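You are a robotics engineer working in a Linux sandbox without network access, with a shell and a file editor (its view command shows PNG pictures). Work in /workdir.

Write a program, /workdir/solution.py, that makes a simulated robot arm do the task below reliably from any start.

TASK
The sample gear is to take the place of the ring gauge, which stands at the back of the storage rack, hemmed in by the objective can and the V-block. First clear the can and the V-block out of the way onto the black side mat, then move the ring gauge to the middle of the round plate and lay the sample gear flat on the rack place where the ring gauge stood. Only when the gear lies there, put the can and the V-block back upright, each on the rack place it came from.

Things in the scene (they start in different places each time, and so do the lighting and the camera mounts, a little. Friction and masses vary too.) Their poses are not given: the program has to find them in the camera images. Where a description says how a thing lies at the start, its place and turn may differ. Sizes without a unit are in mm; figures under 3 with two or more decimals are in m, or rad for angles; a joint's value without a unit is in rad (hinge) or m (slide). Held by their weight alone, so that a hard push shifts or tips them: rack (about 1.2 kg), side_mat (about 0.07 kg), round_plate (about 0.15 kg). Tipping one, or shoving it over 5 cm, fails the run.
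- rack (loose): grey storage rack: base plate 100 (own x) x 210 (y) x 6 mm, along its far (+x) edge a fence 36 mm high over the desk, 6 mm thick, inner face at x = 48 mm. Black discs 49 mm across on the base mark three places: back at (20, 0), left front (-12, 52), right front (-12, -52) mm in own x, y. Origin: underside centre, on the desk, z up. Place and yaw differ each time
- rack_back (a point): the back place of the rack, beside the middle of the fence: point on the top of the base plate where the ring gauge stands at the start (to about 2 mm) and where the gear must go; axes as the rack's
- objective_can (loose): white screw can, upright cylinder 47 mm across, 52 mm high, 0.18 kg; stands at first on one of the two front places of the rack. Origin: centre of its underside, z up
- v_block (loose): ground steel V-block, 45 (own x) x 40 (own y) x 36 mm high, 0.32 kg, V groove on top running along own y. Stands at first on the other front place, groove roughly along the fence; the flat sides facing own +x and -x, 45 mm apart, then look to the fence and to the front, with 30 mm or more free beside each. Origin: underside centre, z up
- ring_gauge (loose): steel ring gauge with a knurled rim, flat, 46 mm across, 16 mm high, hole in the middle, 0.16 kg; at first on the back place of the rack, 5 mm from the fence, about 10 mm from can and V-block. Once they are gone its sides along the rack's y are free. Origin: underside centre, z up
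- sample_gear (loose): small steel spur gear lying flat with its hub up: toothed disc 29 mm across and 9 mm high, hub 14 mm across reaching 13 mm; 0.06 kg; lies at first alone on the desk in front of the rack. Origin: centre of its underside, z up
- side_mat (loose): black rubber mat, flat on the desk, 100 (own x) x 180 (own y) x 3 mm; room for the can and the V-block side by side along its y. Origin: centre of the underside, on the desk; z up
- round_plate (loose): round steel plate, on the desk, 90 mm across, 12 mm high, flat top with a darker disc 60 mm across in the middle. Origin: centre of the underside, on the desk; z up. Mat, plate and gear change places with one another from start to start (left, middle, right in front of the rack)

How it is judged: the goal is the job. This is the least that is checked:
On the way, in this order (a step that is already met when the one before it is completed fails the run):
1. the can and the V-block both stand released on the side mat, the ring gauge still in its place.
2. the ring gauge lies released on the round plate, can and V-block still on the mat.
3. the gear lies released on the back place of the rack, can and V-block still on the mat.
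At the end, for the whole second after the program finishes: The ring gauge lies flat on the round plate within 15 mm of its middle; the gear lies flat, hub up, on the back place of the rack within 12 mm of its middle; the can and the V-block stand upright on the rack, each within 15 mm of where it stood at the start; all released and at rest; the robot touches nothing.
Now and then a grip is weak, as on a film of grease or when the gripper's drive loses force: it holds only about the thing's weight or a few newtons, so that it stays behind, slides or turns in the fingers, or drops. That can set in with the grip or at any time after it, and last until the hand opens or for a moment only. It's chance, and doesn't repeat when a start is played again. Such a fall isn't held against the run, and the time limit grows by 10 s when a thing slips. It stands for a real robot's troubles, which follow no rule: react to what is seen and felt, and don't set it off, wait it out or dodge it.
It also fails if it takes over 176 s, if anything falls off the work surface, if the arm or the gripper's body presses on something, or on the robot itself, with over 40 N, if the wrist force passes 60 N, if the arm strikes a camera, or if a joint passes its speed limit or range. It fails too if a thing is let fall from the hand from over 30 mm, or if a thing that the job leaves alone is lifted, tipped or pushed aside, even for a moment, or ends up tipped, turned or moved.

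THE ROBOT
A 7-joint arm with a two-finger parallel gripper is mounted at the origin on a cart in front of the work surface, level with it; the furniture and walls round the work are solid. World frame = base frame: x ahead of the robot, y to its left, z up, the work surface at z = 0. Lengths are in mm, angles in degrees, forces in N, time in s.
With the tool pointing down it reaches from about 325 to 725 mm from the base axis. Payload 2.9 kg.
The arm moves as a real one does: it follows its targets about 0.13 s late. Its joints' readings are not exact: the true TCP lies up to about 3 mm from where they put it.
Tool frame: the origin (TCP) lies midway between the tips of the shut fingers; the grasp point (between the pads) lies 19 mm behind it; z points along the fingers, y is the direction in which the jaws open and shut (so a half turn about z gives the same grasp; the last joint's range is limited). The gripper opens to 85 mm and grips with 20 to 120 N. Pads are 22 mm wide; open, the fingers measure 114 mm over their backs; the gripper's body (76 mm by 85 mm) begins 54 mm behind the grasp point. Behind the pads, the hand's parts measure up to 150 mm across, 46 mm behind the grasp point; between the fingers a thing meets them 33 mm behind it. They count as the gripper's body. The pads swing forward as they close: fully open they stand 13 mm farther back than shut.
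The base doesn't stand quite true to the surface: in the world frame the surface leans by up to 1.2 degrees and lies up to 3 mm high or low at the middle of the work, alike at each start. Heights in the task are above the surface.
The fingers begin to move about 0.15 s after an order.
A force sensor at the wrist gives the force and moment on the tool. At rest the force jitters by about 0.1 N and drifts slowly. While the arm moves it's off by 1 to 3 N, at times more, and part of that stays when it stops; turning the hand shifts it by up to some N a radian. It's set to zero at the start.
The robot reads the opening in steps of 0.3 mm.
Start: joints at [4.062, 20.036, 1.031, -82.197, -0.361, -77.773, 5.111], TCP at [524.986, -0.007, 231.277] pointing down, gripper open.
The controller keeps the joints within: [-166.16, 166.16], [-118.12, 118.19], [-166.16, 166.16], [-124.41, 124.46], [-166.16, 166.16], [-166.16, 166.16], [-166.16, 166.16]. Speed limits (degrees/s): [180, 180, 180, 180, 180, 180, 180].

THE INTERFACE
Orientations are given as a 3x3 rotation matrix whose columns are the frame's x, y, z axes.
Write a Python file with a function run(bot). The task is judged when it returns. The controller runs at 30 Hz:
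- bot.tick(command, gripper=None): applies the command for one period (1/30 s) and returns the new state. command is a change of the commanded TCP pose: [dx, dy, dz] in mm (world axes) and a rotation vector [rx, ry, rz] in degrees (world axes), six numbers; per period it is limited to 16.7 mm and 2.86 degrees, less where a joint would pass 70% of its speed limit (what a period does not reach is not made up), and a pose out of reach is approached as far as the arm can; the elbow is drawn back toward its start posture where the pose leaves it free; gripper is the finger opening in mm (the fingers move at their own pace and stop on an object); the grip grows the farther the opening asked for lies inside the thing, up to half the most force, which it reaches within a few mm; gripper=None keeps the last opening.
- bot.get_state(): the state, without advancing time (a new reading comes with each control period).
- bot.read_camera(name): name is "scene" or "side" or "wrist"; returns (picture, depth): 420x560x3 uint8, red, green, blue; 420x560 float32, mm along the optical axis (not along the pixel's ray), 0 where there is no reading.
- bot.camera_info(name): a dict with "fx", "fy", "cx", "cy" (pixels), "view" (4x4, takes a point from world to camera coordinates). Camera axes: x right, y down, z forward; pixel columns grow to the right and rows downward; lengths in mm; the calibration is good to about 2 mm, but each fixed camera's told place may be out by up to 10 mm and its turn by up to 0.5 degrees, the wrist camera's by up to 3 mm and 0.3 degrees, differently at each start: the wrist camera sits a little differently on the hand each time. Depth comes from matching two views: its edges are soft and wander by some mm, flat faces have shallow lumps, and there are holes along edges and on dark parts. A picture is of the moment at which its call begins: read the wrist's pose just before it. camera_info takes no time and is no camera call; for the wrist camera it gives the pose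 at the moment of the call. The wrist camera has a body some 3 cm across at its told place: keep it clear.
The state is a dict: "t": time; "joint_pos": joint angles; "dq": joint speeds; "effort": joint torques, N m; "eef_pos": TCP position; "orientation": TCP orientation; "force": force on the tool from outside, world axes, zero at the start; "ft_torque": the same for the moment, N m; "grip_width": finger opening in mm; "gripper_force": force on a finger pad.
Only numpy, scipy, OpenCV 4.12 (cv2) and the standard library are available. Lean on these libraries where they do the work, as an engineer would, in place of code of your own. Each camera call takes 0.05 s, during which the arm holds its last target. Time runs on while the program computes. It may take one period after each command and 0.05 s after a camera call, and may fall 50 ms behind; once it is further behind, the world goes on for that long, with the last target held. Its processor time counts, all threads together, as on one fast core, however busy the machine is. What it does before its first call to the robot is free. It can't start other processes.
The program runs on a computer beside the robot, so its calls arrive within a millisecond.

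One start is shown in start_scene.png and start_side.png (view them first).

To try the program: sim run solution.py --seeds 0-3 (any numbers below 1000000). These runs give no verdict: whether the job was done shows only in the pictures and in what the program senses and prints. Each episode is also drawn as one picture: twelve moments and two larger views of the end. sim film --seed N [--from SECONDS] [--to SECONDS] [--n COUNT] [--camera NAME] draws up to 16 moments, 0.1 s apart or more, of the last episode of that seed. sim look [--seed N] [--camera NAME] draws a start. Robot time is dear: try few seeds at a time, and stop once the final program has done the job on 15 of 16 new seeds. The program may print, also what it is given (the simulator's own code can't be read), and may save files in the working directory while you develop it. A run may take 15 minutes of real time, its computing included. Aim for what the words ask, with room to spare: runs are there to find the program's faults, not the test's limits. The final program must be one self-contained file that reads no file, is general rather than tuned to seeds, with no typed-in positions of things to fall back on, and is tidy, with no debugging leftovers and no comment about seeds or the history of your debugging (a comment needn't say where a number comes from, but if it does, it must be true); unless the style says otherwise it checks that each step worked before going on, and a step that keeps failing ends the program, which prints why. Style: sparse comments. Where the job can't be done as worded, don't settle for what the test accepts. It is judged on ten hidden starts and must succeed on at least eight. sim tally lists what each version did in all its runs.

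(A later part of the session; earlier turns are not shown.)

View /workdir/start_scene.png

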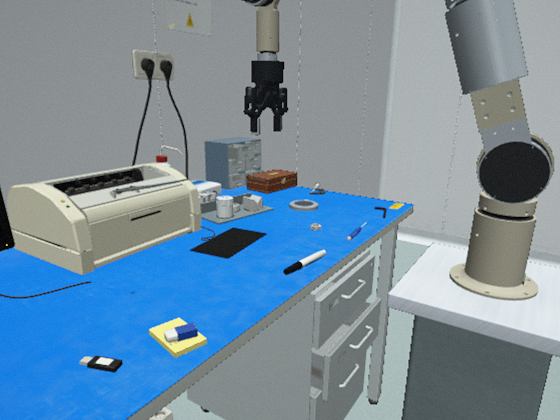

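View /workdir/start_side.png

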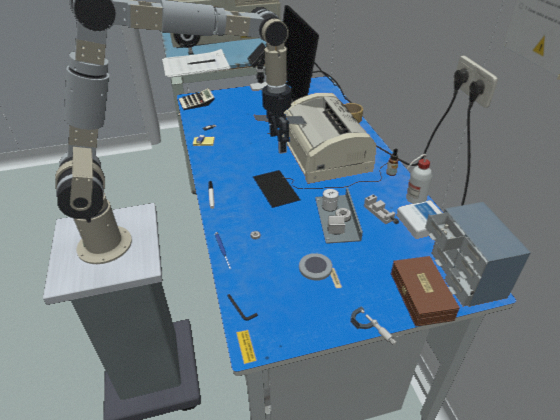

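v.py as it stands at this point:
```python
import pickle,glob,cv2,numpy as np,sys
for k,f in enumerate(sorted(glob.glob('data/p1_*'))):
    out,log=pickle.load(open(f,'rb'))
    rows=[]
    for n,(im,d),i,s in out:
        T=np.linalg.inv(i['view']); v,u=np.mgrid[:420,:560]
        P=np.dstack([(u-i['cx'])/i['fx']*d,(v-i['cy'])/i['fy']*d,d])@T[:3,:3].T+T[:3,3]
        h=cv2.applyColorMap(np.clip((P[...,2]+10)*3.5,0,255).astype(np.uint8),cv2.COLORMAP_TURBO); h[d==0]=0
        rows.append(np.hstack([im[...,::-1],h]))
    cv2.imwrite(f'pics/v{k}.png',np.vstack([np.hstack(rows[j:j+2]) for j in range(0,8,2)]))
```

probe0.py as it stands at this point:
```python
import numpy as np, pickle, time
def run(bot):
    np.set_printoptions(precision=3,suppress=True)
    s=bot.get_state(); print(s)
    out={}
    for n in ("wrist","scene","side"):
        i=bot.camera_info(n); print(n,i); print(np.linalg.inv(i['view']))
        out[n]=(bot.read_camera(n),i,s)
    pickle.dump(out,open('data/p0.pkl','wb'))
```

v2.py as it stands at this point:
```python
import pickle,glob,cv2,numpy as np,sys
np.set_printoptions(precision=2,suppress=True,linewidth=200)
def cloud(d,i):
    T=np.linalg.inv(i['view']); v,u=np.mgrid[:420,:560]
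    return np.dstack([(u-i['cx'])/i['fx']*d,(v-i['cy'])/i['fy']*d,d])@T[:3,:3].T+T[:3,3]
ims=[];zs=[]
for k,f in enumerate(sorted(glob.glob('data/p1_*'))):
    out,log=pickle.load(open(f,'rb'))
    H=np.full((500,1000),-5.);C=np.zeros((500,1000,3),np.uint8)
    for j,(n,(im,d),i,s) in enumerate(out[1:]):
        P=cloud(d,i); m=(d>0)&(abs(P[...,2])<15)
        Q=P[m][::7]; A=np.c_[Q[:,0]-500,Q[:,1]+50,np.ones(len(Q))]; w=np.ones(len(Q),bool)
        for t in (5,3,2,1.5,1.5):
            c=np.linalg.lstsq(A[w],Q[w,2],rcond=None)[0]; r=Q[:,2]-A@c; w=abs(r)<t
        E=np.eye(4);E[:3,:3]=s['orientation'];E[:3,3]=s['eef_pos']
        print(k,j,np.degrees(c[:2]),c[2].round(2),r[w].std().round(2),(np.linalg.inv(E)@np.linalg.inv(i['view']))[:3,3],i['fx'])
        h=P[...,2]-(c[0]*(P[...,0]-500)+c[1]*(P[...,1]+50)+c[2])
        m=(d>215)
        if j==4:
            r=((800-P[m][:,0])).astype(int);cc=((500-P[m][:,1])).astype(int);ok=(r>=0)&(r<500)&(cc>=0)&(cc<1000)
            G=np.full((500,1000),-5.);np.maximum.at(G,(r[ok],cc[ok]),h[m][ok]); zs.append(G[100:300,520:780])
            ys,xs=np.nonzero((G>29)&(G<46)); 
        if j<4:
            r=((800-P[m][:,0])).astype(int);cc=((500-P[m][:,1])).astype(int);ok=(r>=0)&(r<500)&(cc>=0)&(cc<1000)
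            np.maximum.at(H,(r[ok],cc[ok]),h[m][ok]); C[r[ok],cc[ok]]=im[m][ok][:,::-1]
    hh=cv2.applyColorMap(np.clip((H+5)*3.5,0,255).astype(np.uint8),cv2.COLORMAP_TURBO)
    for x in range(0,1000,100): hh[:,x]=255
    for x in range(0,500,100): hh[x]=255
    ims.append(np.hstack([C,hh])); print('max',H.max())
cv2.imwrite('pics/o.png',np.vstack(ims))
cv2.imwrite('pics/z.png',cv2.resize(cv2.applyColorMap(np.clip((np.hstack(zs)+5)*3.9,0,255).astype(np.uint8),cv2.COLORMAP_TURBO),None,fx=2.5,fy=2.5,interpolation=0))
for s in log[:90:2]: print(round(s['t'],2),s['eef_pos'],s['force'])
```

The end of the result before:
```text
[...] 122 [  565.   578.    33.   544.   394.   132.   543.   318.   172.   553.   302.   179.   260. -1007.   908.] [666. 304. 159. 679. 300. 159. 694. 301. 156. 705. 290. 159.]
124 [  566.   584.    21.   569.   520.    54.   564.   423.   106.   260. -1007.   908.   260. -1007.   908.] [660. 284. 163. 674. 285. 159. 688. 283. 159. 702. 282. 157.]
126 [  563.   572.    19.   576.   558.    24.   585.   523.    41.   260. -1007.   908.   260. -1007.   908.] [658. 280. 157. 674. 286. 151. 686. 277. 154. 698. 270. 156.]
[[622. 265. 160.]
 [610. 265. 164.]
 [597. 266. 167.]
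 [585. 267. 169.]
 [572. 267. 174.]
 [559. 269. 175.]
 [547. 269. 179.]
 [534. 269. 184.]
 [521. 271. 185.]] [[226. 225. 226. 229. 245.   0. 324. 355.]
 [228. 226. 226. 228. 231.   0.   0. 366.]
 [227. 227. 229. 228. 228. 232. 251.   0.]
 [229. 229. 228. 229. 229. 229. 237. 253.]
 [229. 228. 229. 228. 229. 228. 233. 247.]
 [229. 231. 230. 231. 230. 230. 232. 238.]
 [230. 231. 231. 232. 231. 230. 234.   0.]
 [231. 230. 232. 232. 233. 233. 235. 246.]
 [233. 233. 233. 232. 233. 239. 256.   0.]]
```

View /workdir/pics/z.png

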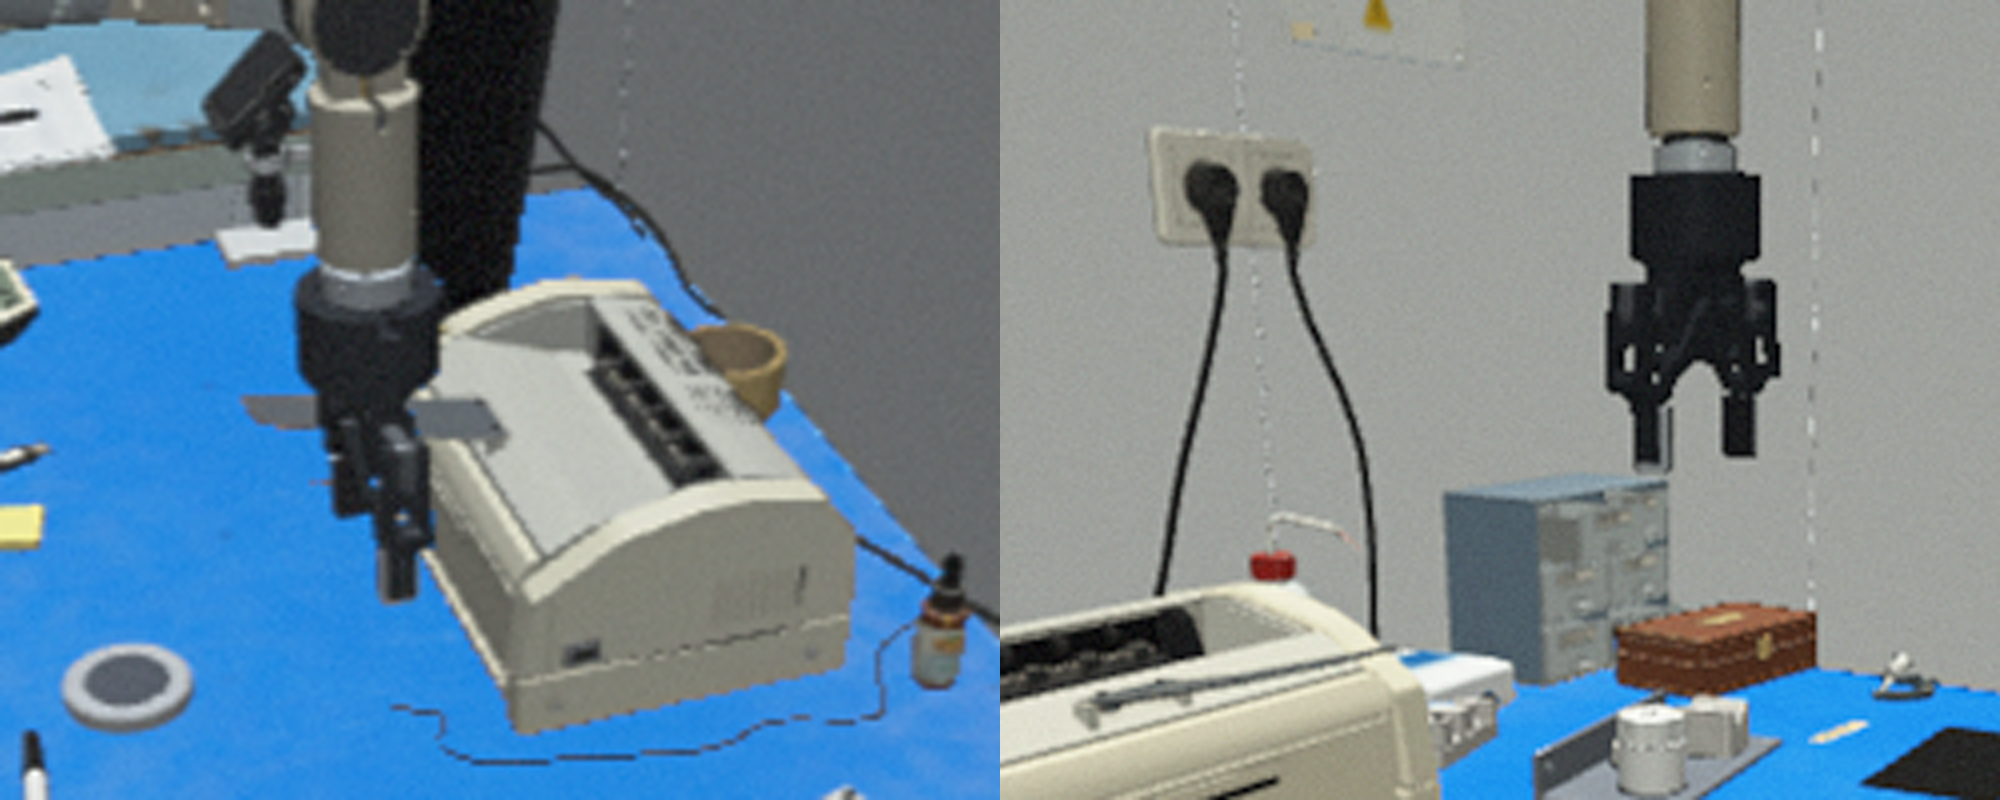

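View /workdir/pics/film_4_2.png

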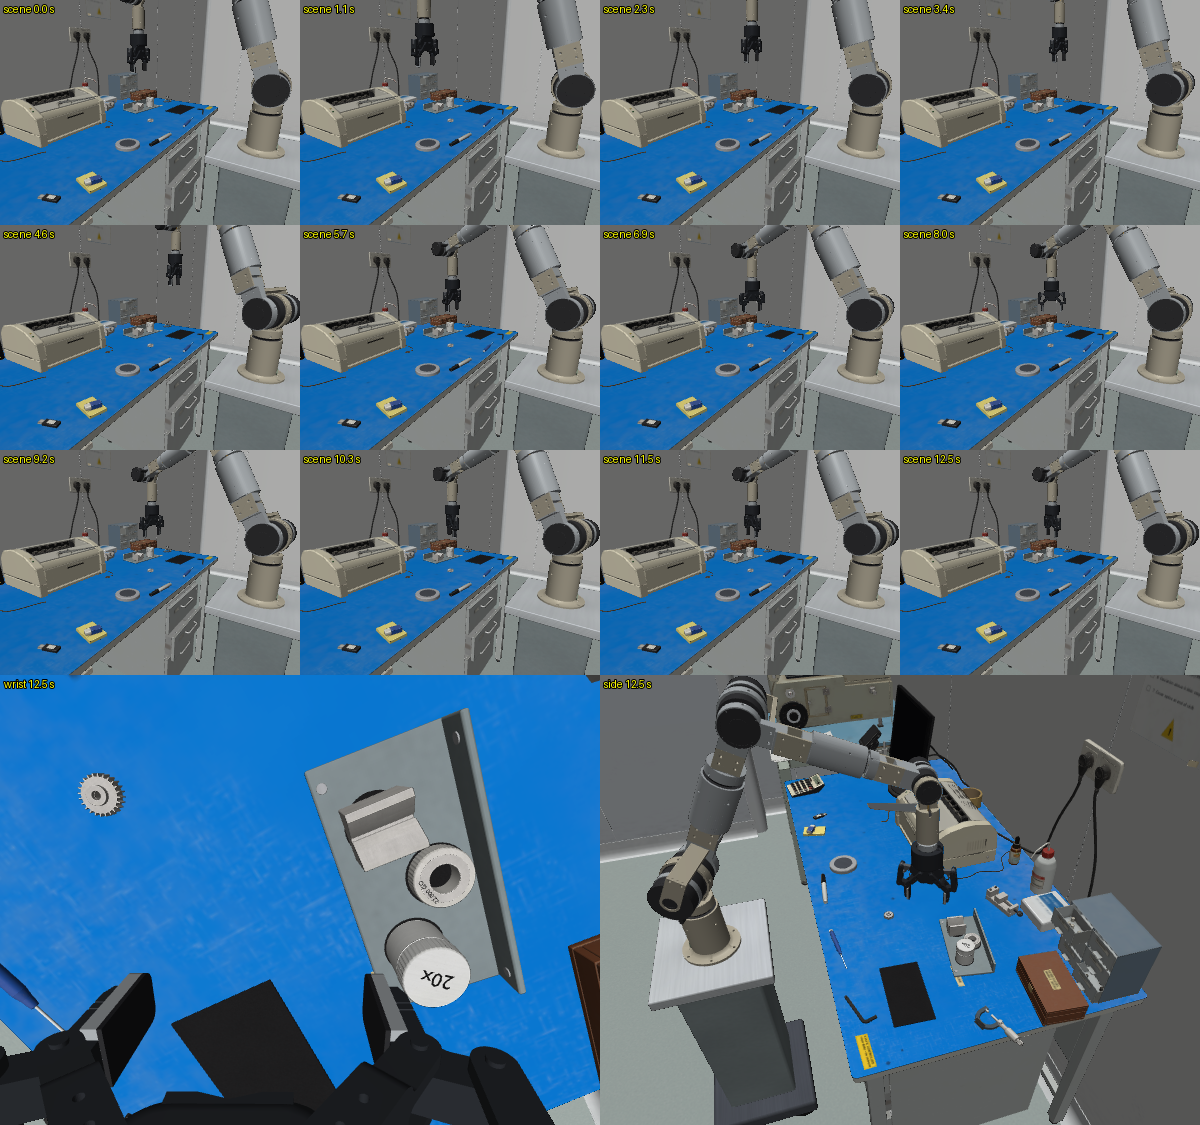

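```bash
cd /workdir; cat > probe2.py <<'E'
import numpy as np, pickle, time
from scipy.spatial.transform import Rotation as Rot
def run(bot):
    s=bot.get_state(); p=np.array(s['eef_pos']); R=np.array(s['orientation'])
    out=[]; log=[]
    def snap(n):
        s=bot.get_state(); i=bot.camera_info(n); out.append((n,bot.read_camera(n),i,s))
    R0=np.diag([1.,-1,-1])
    for tgt,pitch in (((500,0,320),0),((480,230,320),0),((480,230,320),-12),((500,-30,320),-12),((480,-260,320),-12),((480,-260,320),0)):
        Rt=Rot.from_euler('y',pitch,degrees=True).as_matrix()@R0
        d=np.array(tgt)-p; r=np.degrees(Rot.from_matrix(Rt@R.T).as_rotvec())
        n=int(max(np.linalg.norm(d)/5,np.linalg.norm(r)/1,20))
        u=np.linspace(0,1,n+1); u=np.diff(10*u**3-15*u**4+6*u**5)
        for k in u: log.append(bot.tick(list(d*k)+list(r*k)))
        for k in range(12): log.append(bot.tick([0]*6))
        p=np.array(tgt,float);R=Rt
        s=bot.get_state(); print(tgt,np.round(s['eef_pos'],1),np.round(np.degrees(Rot.from_matrix(s['orientation']@Rt.T).as_rotvec()),2),np.round(s['force'],1),np.round(s['joint_pos']))
        snap('wrist')
    pickle.dump((out,log),open('data/p2_%d.pkl'%(time.time()*1000),'wb'))
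E
sim run probe2.py --seeds 3
cat > v.py <<'E'
import pickle,glob,cv2,numpy as np,sys
out,log=pickle.load(open(glob.glob('data/p2_*')[0],'rb'))
rows=[];H=np.full((350,600),-5.)
for n,(im,d),i,s in out:
    T=np.linalg.inv(i['view']); v,u=np.mgrid[:420,:560]
    P=np.dstack([(u-i['cx'])/i['fx']*d,(v-i['cy'])/i['fy']*d,d])@T[:3,:3].T+T[:3,3]
    rows.append(im[...,::-1])
    k=np.ones((5,5),np.uint8); m=(d>200)&(cv2.dilate(d,k)-cv2.erode(np.where(d>0,d,9999).astype(np.float32),k)<30)
    Q=P[m]; r=((950-Q[:,0])/2).astype(int);c=((600-Q[:,1])/2).astype(int);ok=(r>=0)&(r<350)&(c>=0)&(c<600)
    np.maximum.at(H,(r[ok],c[ok]),Q[ok,2])
h=cv2.resize(cv2.applyColorMap(np.clip((H+5)*1.2,0,255).astype(np.uint8),cv2.COLORMAP_TURBO),None,fx=2.8,fy=2.8,interpolation=0)
for x in range(0,1680,140): h[:,x]=255
for x in range(70,980,140): h[x]=255
cv2.imwrite('pics/v0.png',np.vstack([np.hstack(rows[:3]),np.hstack(rows[3:]),h]))
E
python3 v.py
```

View /workdir/pics/v0.png

```text
seed 3: ran (10.8 s)
  peaks (forces smoothed over 0.04 s; joint_speed as a share of its limit): {'wrist_N': 1.5, 'joint_speed': 0.22}
  printed:
    (500, 0, 320) [499.3  -5.7 322.5] [-0.33 -0.14 -0.29] [ 0.1  0.1 -0.9] [  4.  15.   1. -75.  -1. -90.   5.]
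    (480, 230, 320) [480.  223.4 323.3] [-0.5  -0.33 -0.32] [ 0.  -0.1 -0.4] [ 24.  18.   8. -71.  -3. -91.  32.]
    (480, 230, 320) [479.7 224.3 322.9] [-0.27 -0.18 -0.41] [-0.1  0.2 -0.2] [ 31.  11.   4. -82.  -8. -77.  36.]
    (500, -30, 320) [499.8 -33.9 322.9] [-0.2  -0.26 -0.11] [-0.   0.3 -0.5] [  9.   8.  -8. -85.   1. -75.   1.]
    (480, -260, 320) [ 481.5 -264.4  322.4] [-0.17 -0.22 -0.15] [ 0.1 -0.3 -0.5] [-21.  16.  -9. -75.   8. -79. -30.]
    (480, -260, 320) [ 479.4 -265.8  323.5] [-0.37 -0.27 -0.28] [-0.5 -0.2 -0.3] [-22.  23.  -3. -65.   1. -92. -25.]
seed 3 drawn, picture: /workdir/pics/film_5_3.png
1 run
```

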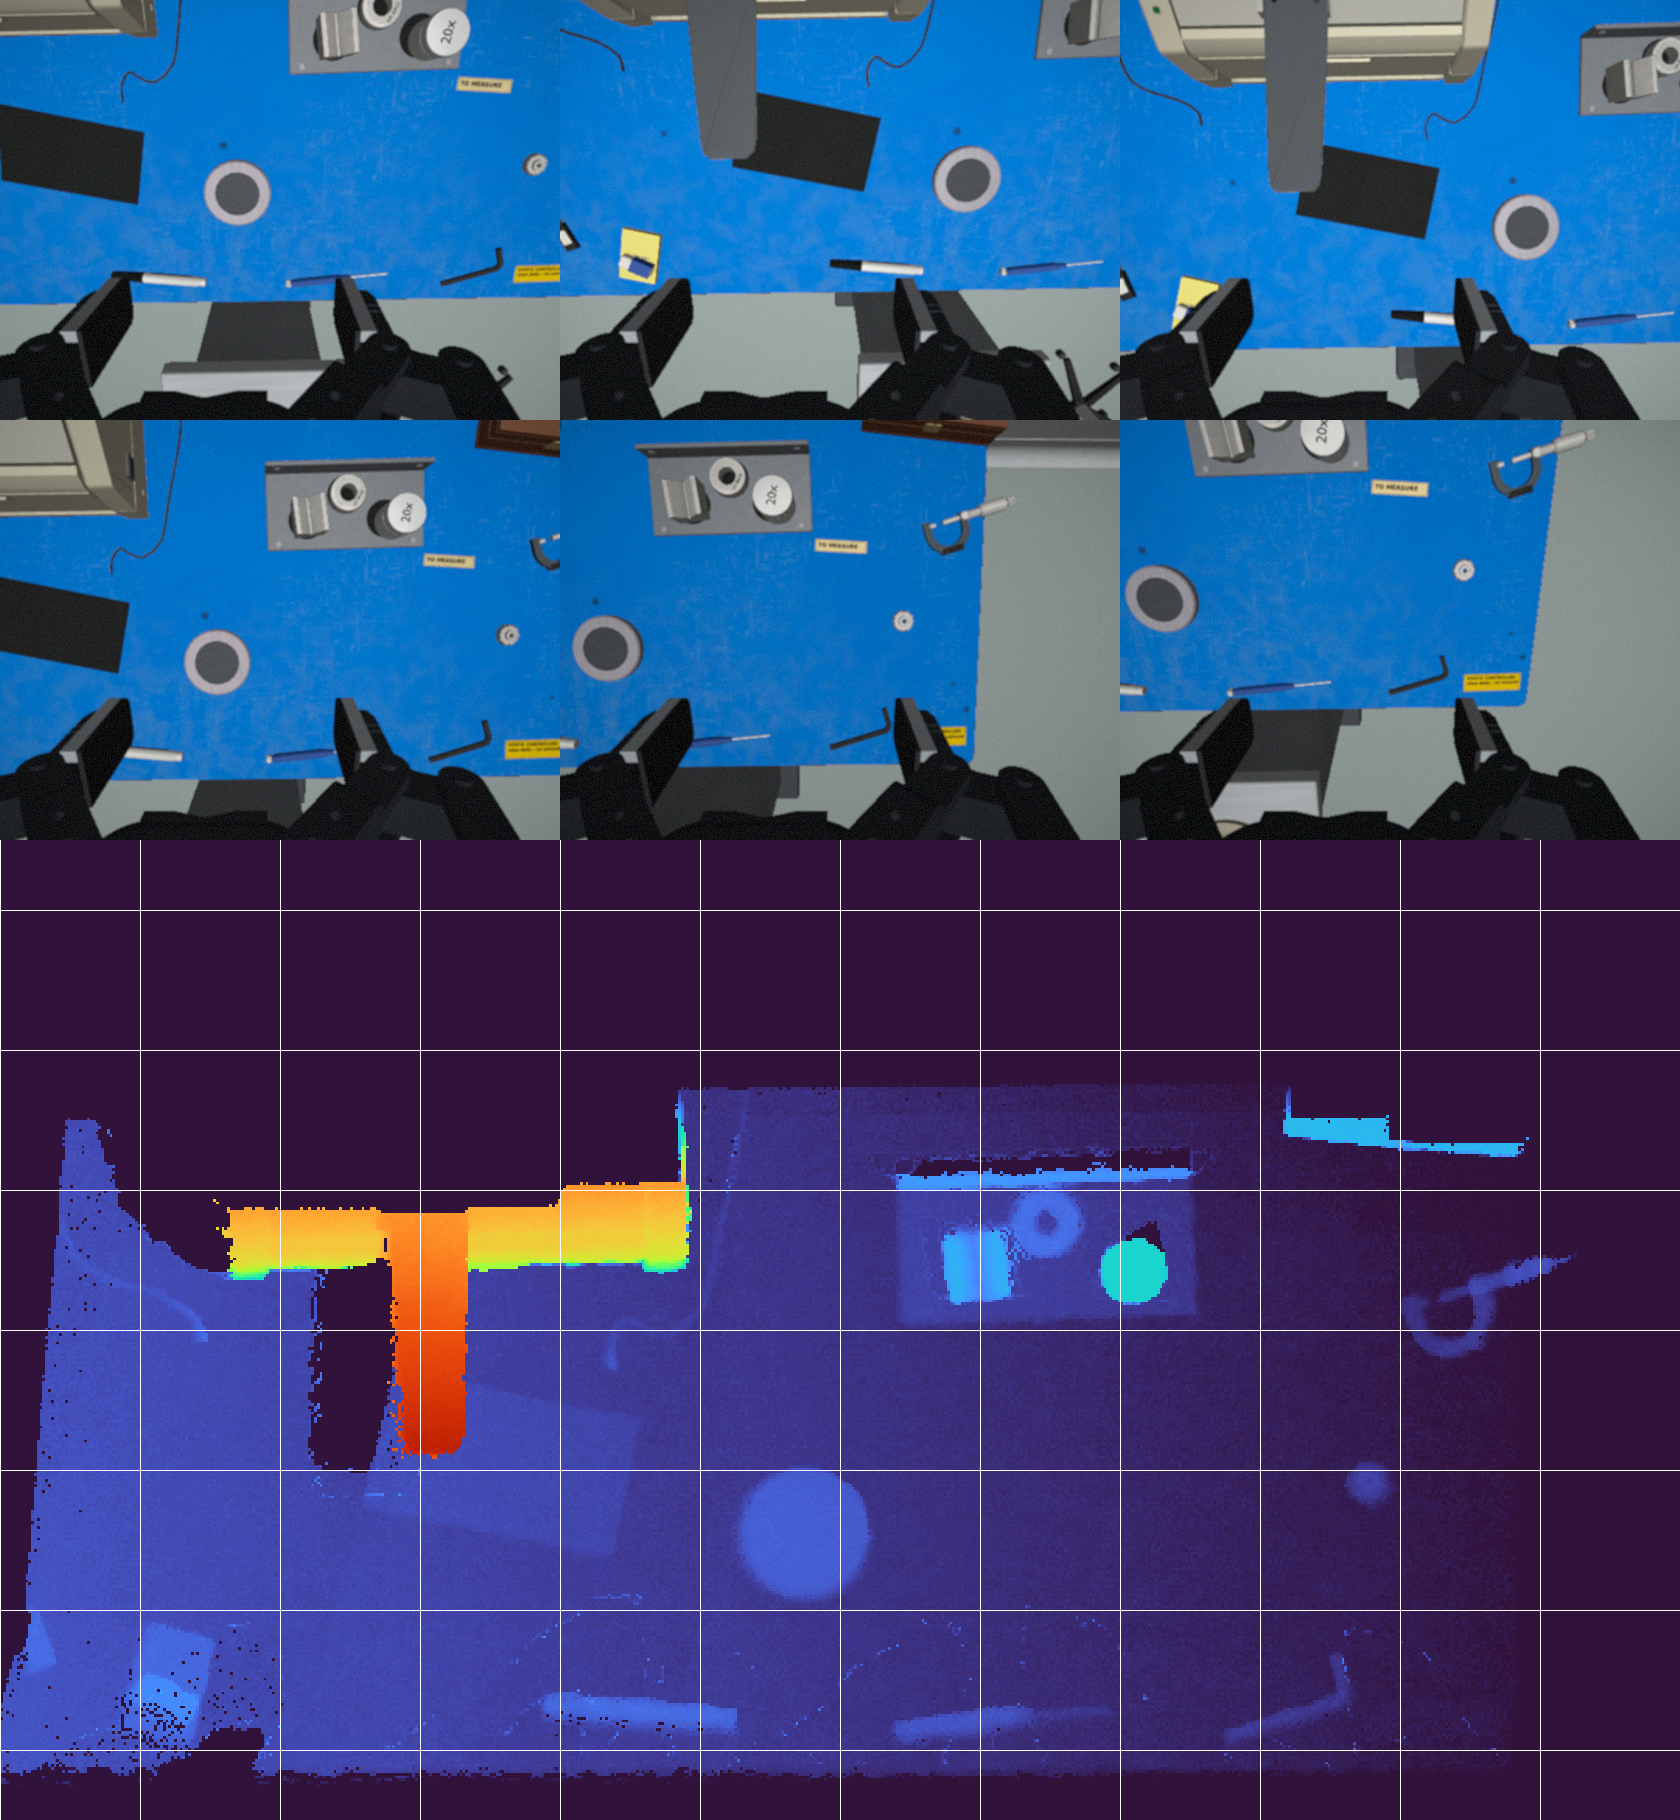

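```bash
cd /workdir; for s in $(seq 4 27); do sim look --seed $s --camera side >/dev/null; done; cat > v4.py <<'E'
import cv2,numpy as np,pickle,glob
i=pickle.load(open('data/p0.pkl','rb'))['side'][1]
K=np.array([[i['fx'],0,i['cx']],[0,i['fy'],i['cy']],[0,0,1]]);V=i['view']
Hm=K@V[:3][:,[0,1,3]]@np.array([[0,-2,780],[-2,0,480],[0,0,1]])
fs=sorted(glob.glob('pics/look_*.png'),key=lambda f:int(f.split('_')[1][:-4]))[-24:];print(fs)
o=[]
for k,f in enumerate(fs):
    w=cv2.warpPerspective(cv2.imread(f),Hm,(490,250),flags=cv2.WARP_INVERSE_MAP|cv2.INTER_LINEAR)
    cv2.rectangle(w,((480-321)//2,(780-690)//2),((480-266)//2,(780-510)//2),(0,0,255),1)
    cv2.putText(w,str(k+4),(5,20),0,.7,(0,255,255),2);o.append(w)
cv2.imwrite('pics/o.png',np.vstack([np.hstack(o[j:j+4]) for j in range(0,24,4)]))
E
python3 v4.py
```

View /workdir/pics/o.png

```text
['pics/look_4.png', 'pics/look_5.png', 'pics/look_6.png', 'pics/look_7.png', 'pics/look_8.png', 'pics/look_9.png', 'pics/look_10.png', 'pics/look_11.png', 'pics/look_12.png', 'pics/look_13.png', 'pics/look_14.png', 'pics/look_15.png', 'pics/look_16.png', 'pics/look_17.png', 'pics/look_18.png', 'pics/look_19.png', 'pics/look_20.png', 'pics/look_21.png', 'pics/look_22.png', 'pics/look_23.png', 'pics/look_24.png', 'pics/look_25.png', 'pics/look_26.png', 'pics/look_27.png']
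```

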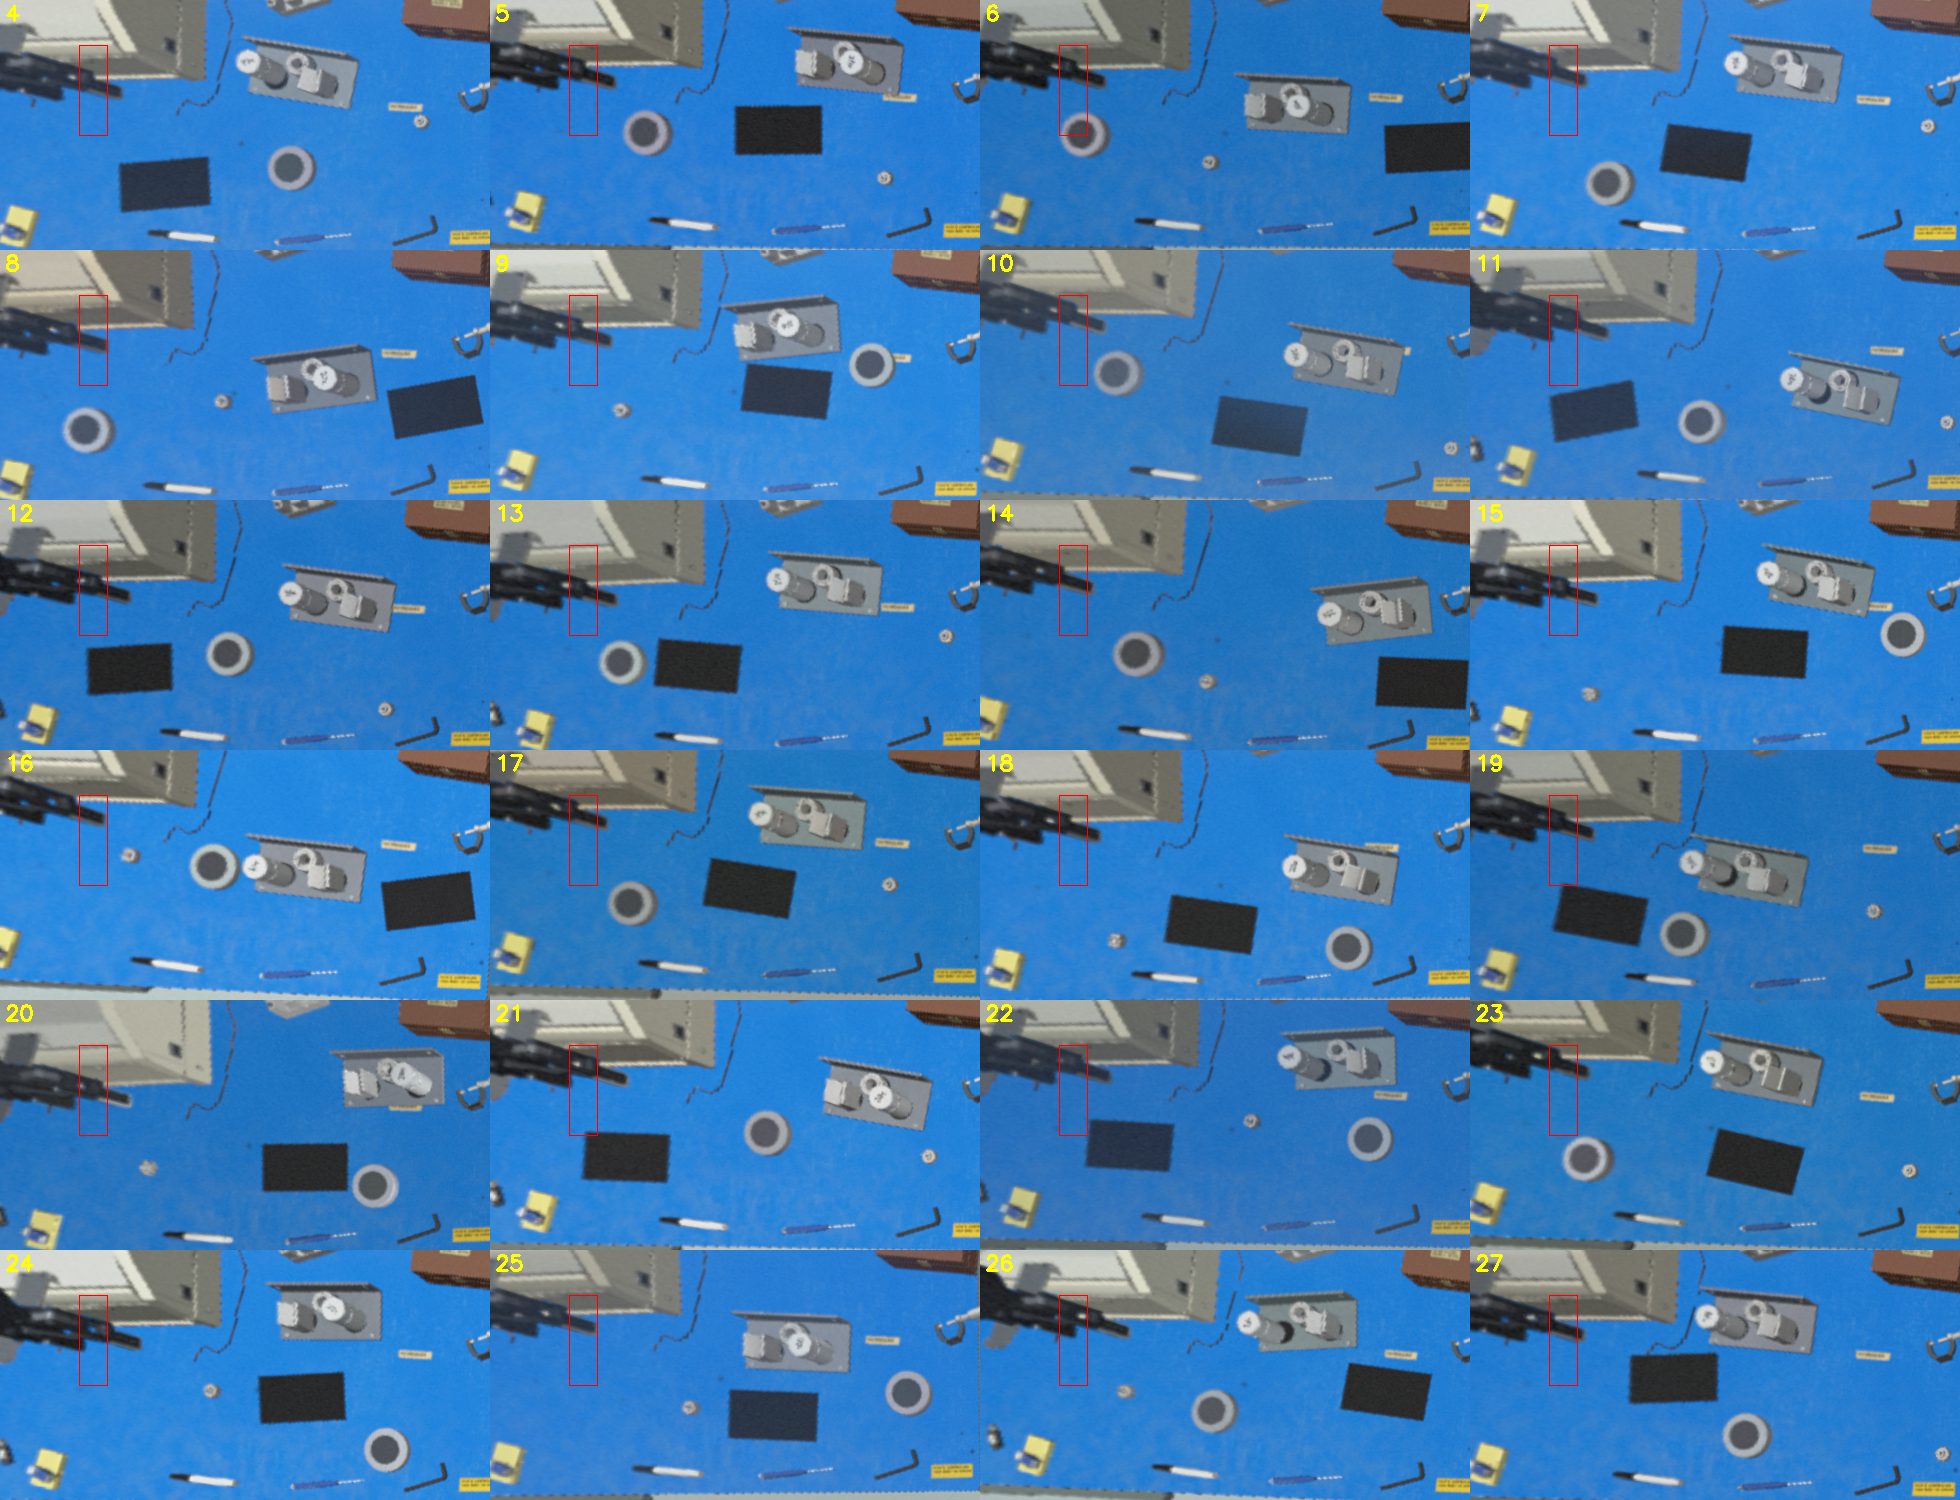

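```bash
cd /workdir; cat > probe3.py <<'E'
import numpy as np, pickle, time
from scipy.spatial.transform import Rotation as Rot
np.set_printoptions(precision=1,suppress=True,linewidth=200)
def run(bot):
    s=bot.get_state()
    S=dict(p=np.array(s['eef_pos']),R=Rot.from_matrix(s['orientation']),b=np.zeros(3),br=np.zeros(3),k=0.0,g=None)
    S['c']=S['p'].copy();S['cR']=S['R']; hist=[(S['p'],S['R'])]*5; log=[];out=[]
    def tick(p,R):
        s=bot.get_state(); hist.append((p,R)); q,Q=hist[-5]
        e=q-s['eef_pos']; S['b']+=S['k']*np.clip(e,-3,3); S['br']+=S['k']*np.clip((Q*Rot.from_matrix(s['orientation']).inv()).as_rotvec(),-.01,.01)
        t=p+S['b'];T=Rot.from_rotvec(S['br'])*R
        s=bot.tick(list(t-S['c'])+list((T*S['cR'].inv()).as_rotvec(degrees=True)),S['g']);S['c']=t;S['cR']=T;S['p']=p;S['R']=R
        log.append((s,p,e,S['b'].copy()));return s
    def go(t,yaw=0,v=150,hold=0):
        R=Rot.from_euler('xz',[180,yaw],degrees=True);p0,R0=S['p'],S['R'];d=np.array(t)-p0;r=(R*R0.inv()).as_rotvec()
        n=int(30*max(np.linalg.norm(d)/v,np.linalg.norm(r)/.75,.7)); k0=len(log)
        for u in np.linspace(0,1,n+1)[1:]:
            u=10*u**3-15*u**4+6*u**5; tick(p0+d*u,Rot.from_rotvec(r*u)*R0)
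        E=np.array([l[2] for l in log[k0:]]); 
        for _ in range(hold): tick(S['p'],S['R'])
        print('go',t,yaw,'k',S['k'],'max',abs(E).max(0),'after',*[l[0]['eef_pos']-t for l in log[k0+n+4::6]],'b',S['b'])
    def snap():
        s=bot.get_state(); i=bot.camera_info('wrist'); out.append((bot.read_camera('wrist'),i,s))
    def touch(v,zmin):
        f0=np.mean([l[0]['force'] for l in log[-5:]],0);k0=len(log)
        while S['p'][2]>zmin:
            s=tick(S['p']-[0,0,v/30],S['R'])
            if np.linalg.norm(s['force']-f0)>5: break
        k=S['k'];S['k']=0
        for _ in range(10): tick(S['p'],S['R'])
        S['k']=k
        for l in log[-18:]: print('  ',l[1][2].round(1),l[0]['eef_pos'],l[0]['force']-f0)
    for k in (0,0.06,0.12):
        S['k']=k
        go((450,-200,120),-80,hold=24); go((450,-200,60),-80,hold=24); go((500,50,80),0,hold=24)
    S['k']=0.06
    snap()
    for g in (60,45,0):
        S['g']=g; print([ (tick(S['p'],S['R'])['grip_width'].__round__(1)) for _ in range(24)]); snap()
    go((560,0,14),0,hold=12); touch(15,-10); go((560,0,60)); go((480,100,240)); go((545,293,205),hold=12); touch(25,160);go((545,293,240))
    pickle.dump((out,log),open('data/p3.pkl','wb'))
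E
sim run probe3.py --seeds 3
```

```text
seed 3: ran (33.2 s)
  peaks (forces smoothed over 0.04 s; joint_speed as a share of its limit): {'wrist_N': 17.58, 'joint_speed': 0.28}
  printed:
    go (450, -200, 120) -80 k 0 max [3.8 9.  9.7] after [-0.3 -6.   3.4] [ 0.3 -3.1  1.3] [-0.4 -4.9  1.4] [-0.6 -5.7  2.6] b [0. 0. 0.]
    go (450, -200, 60) -80 k 0 max [0.6 6.8 9.4] after [-0.3 -6.   4.2] [-0.3 -5.3  3.1] [-0.7 -5.6  2.3] [-1.  -5.7  1.5] b [0. 0. 0.]
    go (500, 50, 80) 0 k 0 max [ 4.1 15.4  4.5] after [-0.4 -6.3  3.6] [-0.5 -6.1  3.2] [-0.5 -6.   3.1] [-0.5 -5.9  3.1] b [0. 0. 0.]
    go (450, -200, 120) -80 k 0.06 max [2.3 7.  3.1] after [-0.2 -4.1  0.7] [ 3.4  0.8 -0.2] [ 0.4 -1.7 -0.2] [-0.7 -2.3  0.5] b [-0.3  4.1 -2.5]
    go (450, -200, 60) -80 k 0.06 max [0.8 2.2 5.8] after [-0.3 -0.3 -1.1] [-0.1  0.8 -2.1] [-0.4  1.  -2.8] [-0.8  0.3 -2.9] b [ 0.6  5.6 -2.8]
    go (500, 50, 80) 0 k 0.06 max [2.9 7.4 2.6] after [2.  2.7 0.1] [ 1.3  1.7 -0.4] [ 0.7  1.2 -0.4] [ 0.4  0.8 -0.2] b [ 0.9  6.5 -3.2]
    go (450, -200, 120) -80 k 0.12 max [4.  6.8 2.7] after [ 1.1 -1.7 -0.6] [ 3.2  2.5 -1.2] [-0.6 -1.2  0.1] [-1.3 -1.6  0.6] b [-0.3  5.2 -2.7]
    go (450, -200, 60) -80 k 0.12 max [1.2 1.5 4.9] after [-0.2  0.4 -3.4] [-0.   1.2 -4.1] [ 0.   0.6 -3.2] [ 0.2 -0.4  0.3] b [ 0.3  5.4 -1.4]
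    go (500, 50, 80) 0 k 0.12 max [3.4 6.9 2.7] after [ 2.2  1.3 -0.8] [ 0.4  0.  -1.1] [-0.5 -0.  -0.7] [-0.4  0.   0.1] b [ 1.   6.  -2.6]
    [85.3, 85.3, 85.3, 85.3, 83.9, 79.7, 75.5, 71.0, 66.1, 61.6, 60.2, 59.9, 59.9, 59.9, 59.9, 59.9, 59.9, 59.9, 59.9, 59.9, 59.9, 59.9, 59.9, 59.9]
    [59.9, 59.9, 59.9, 59.9, 58.5, 54.3, 49.4, 45.6, 44.9, 44.9, 44.9, 44.9, 44.9, 44.9, 44.9, 44.9, 44.9, 44.9, 44.9, 44.9, 44.9, 44.9, 44.9, 44.9]
    [44.9, 44.9, 44.9, 44.9, 43.5, 39.0, 34.1, 29.2, 24.4, 19.1, 14.3, 9.0, 4.2, 0.7, 0.0, 0.0, 0.0, 0.0, 0.0, 0.0, 0.0, 0.0, 0.0, 0.0]
    go (560, 0, 14) 0 k 0.06 max [4.9 4.8 3.4] after [ 1.8 -4.1 -1.8] [ 2.5  1.5 -1.6] b [ 2.1  4.5 -4. ]
       4.0 [560.1  -1.7   5.2] [ 0.2 -0.9  0.1]
       3.5 [559.9  -1.6   4.6] [-0.2 -0.8 -0.2]
       3.0 [559.7  -1.4   4. ] [-0.1 -0.8 -0.2]
       2.5 [559.6  -1.3   3.5] [-0.2 -0.6 -0.3]
       2.0 [559.4  -1.1   2.9] [-0.2 -0.5 -0.3]
       1.5 [559.4  -0.9   2.4] [-0.1 -0.4 -0.1]
       1.0 [559.3  -0.9   2.1] [-0.3 -0.4  4.1]
       0.5 [559.3  -0.9   2.1] [-0.4 -0.1  6.4]
       0.5 [559.3  -0.9   2. ] [-0.3 -0.   8.9]
       0.5 [559.3  -0.9   2. ] [-1.3  0.3 13.1]
       0.5 [559.3  -0.9   2. ] [-1.6  0.5 13.9]
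       0.5 [559.3  -0.9   2. ] [-1.8  0.6 14.3]
       0.5 [559.3  -0.9   2. ] [-2.   0.5 14.7]
       0.5 [559.3  -0.9   2. ] [-1.9  0.5 14.6]
       0.5 [559.3  -0.9   2. ] [-1.9  0.4 14.7]
       0.5 [559.3  -0.9   2. ] [-2.   0.4 14.8]
       0.5 [559.3  -0.9   2. ] [-1.8  0.6 14.7]
       0.5 [559.3  -0.9   2. ] [-1.7  0.4 14.8]
    go (560, 0, 60) 0 k 0.06 max [ 6.8  0.9 10.7] after b [ 1.6  6.3 -2.2]
    go (480, 100, 240) 0 k 0.06 max [4.9 4.3 3.9] after b [-0.3  8.7 -0.1]
    go (545, 293, 205) 0 k 0.06 max [2.3 9.5 4.9] after [ 0.7  3.6 -0.8] [ 1.6  1.2 -0.7] b [ 1.   6.2 -3.7]
       169.2 [544.9 293.  171. ] [ 0.1 -0.1  0.4]
       168.3 [544.9 293.  170.3] [ 0.2 -0.2  0.5]
       167.5 [544.9 293.  169.5] [0.1 0.  0.6]
       166.7 [544.9 293.  168.6] [ 0.3 -0.1  0.7]
       165.8 [544.9 293.  167.8] [-0.  -0.3  0.6]
       165.0 [544.9 293.  167. ] [0.  0.2 0.5]
       164.2 [544.9 293.  166.8] [-0.3  0.2  3.9]
       163.3 [544.9 293.  166.7] [-0.6  0.6  8.9]
       163.3 [544.9 293.  166.7] [-1.4  0.4 11.7]
       163.3 [544.9 293.  166.7] [-2.5  0.1 14.5]
       163.3 [544.9 293.  166.7] [-3.2 -0.  16.4]
       163.3 [544.9 293.  166.6] [-3.2 -0.6 17.2]
       163.3 [544.9 293.  166.6] [-3.7 -0.3 17.8]
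       163.3 [544.9 293.  166.6] [-3.7 -0.6 17.7]
       163.3 [544.9 293.  166.6] [-3.8 -0.6 17.7]
       163.3 [544.9 293.  166.6] [-3.7 -0.6 17.8]
       163.3 [544.9 293.  166.6] [-3.7 -0.6 17.7]
       163.3 [544.9 293.  166.6] [-3.5 -0.4 17.7]
    go (545, 293, 240) 0 k 0.06 max [ 3.   2.3 14.8] after b [ 1.9  6.5 -2.7]
seed 3 drawn, picture: /workdir/pics/film_6_3.png
1 run
```

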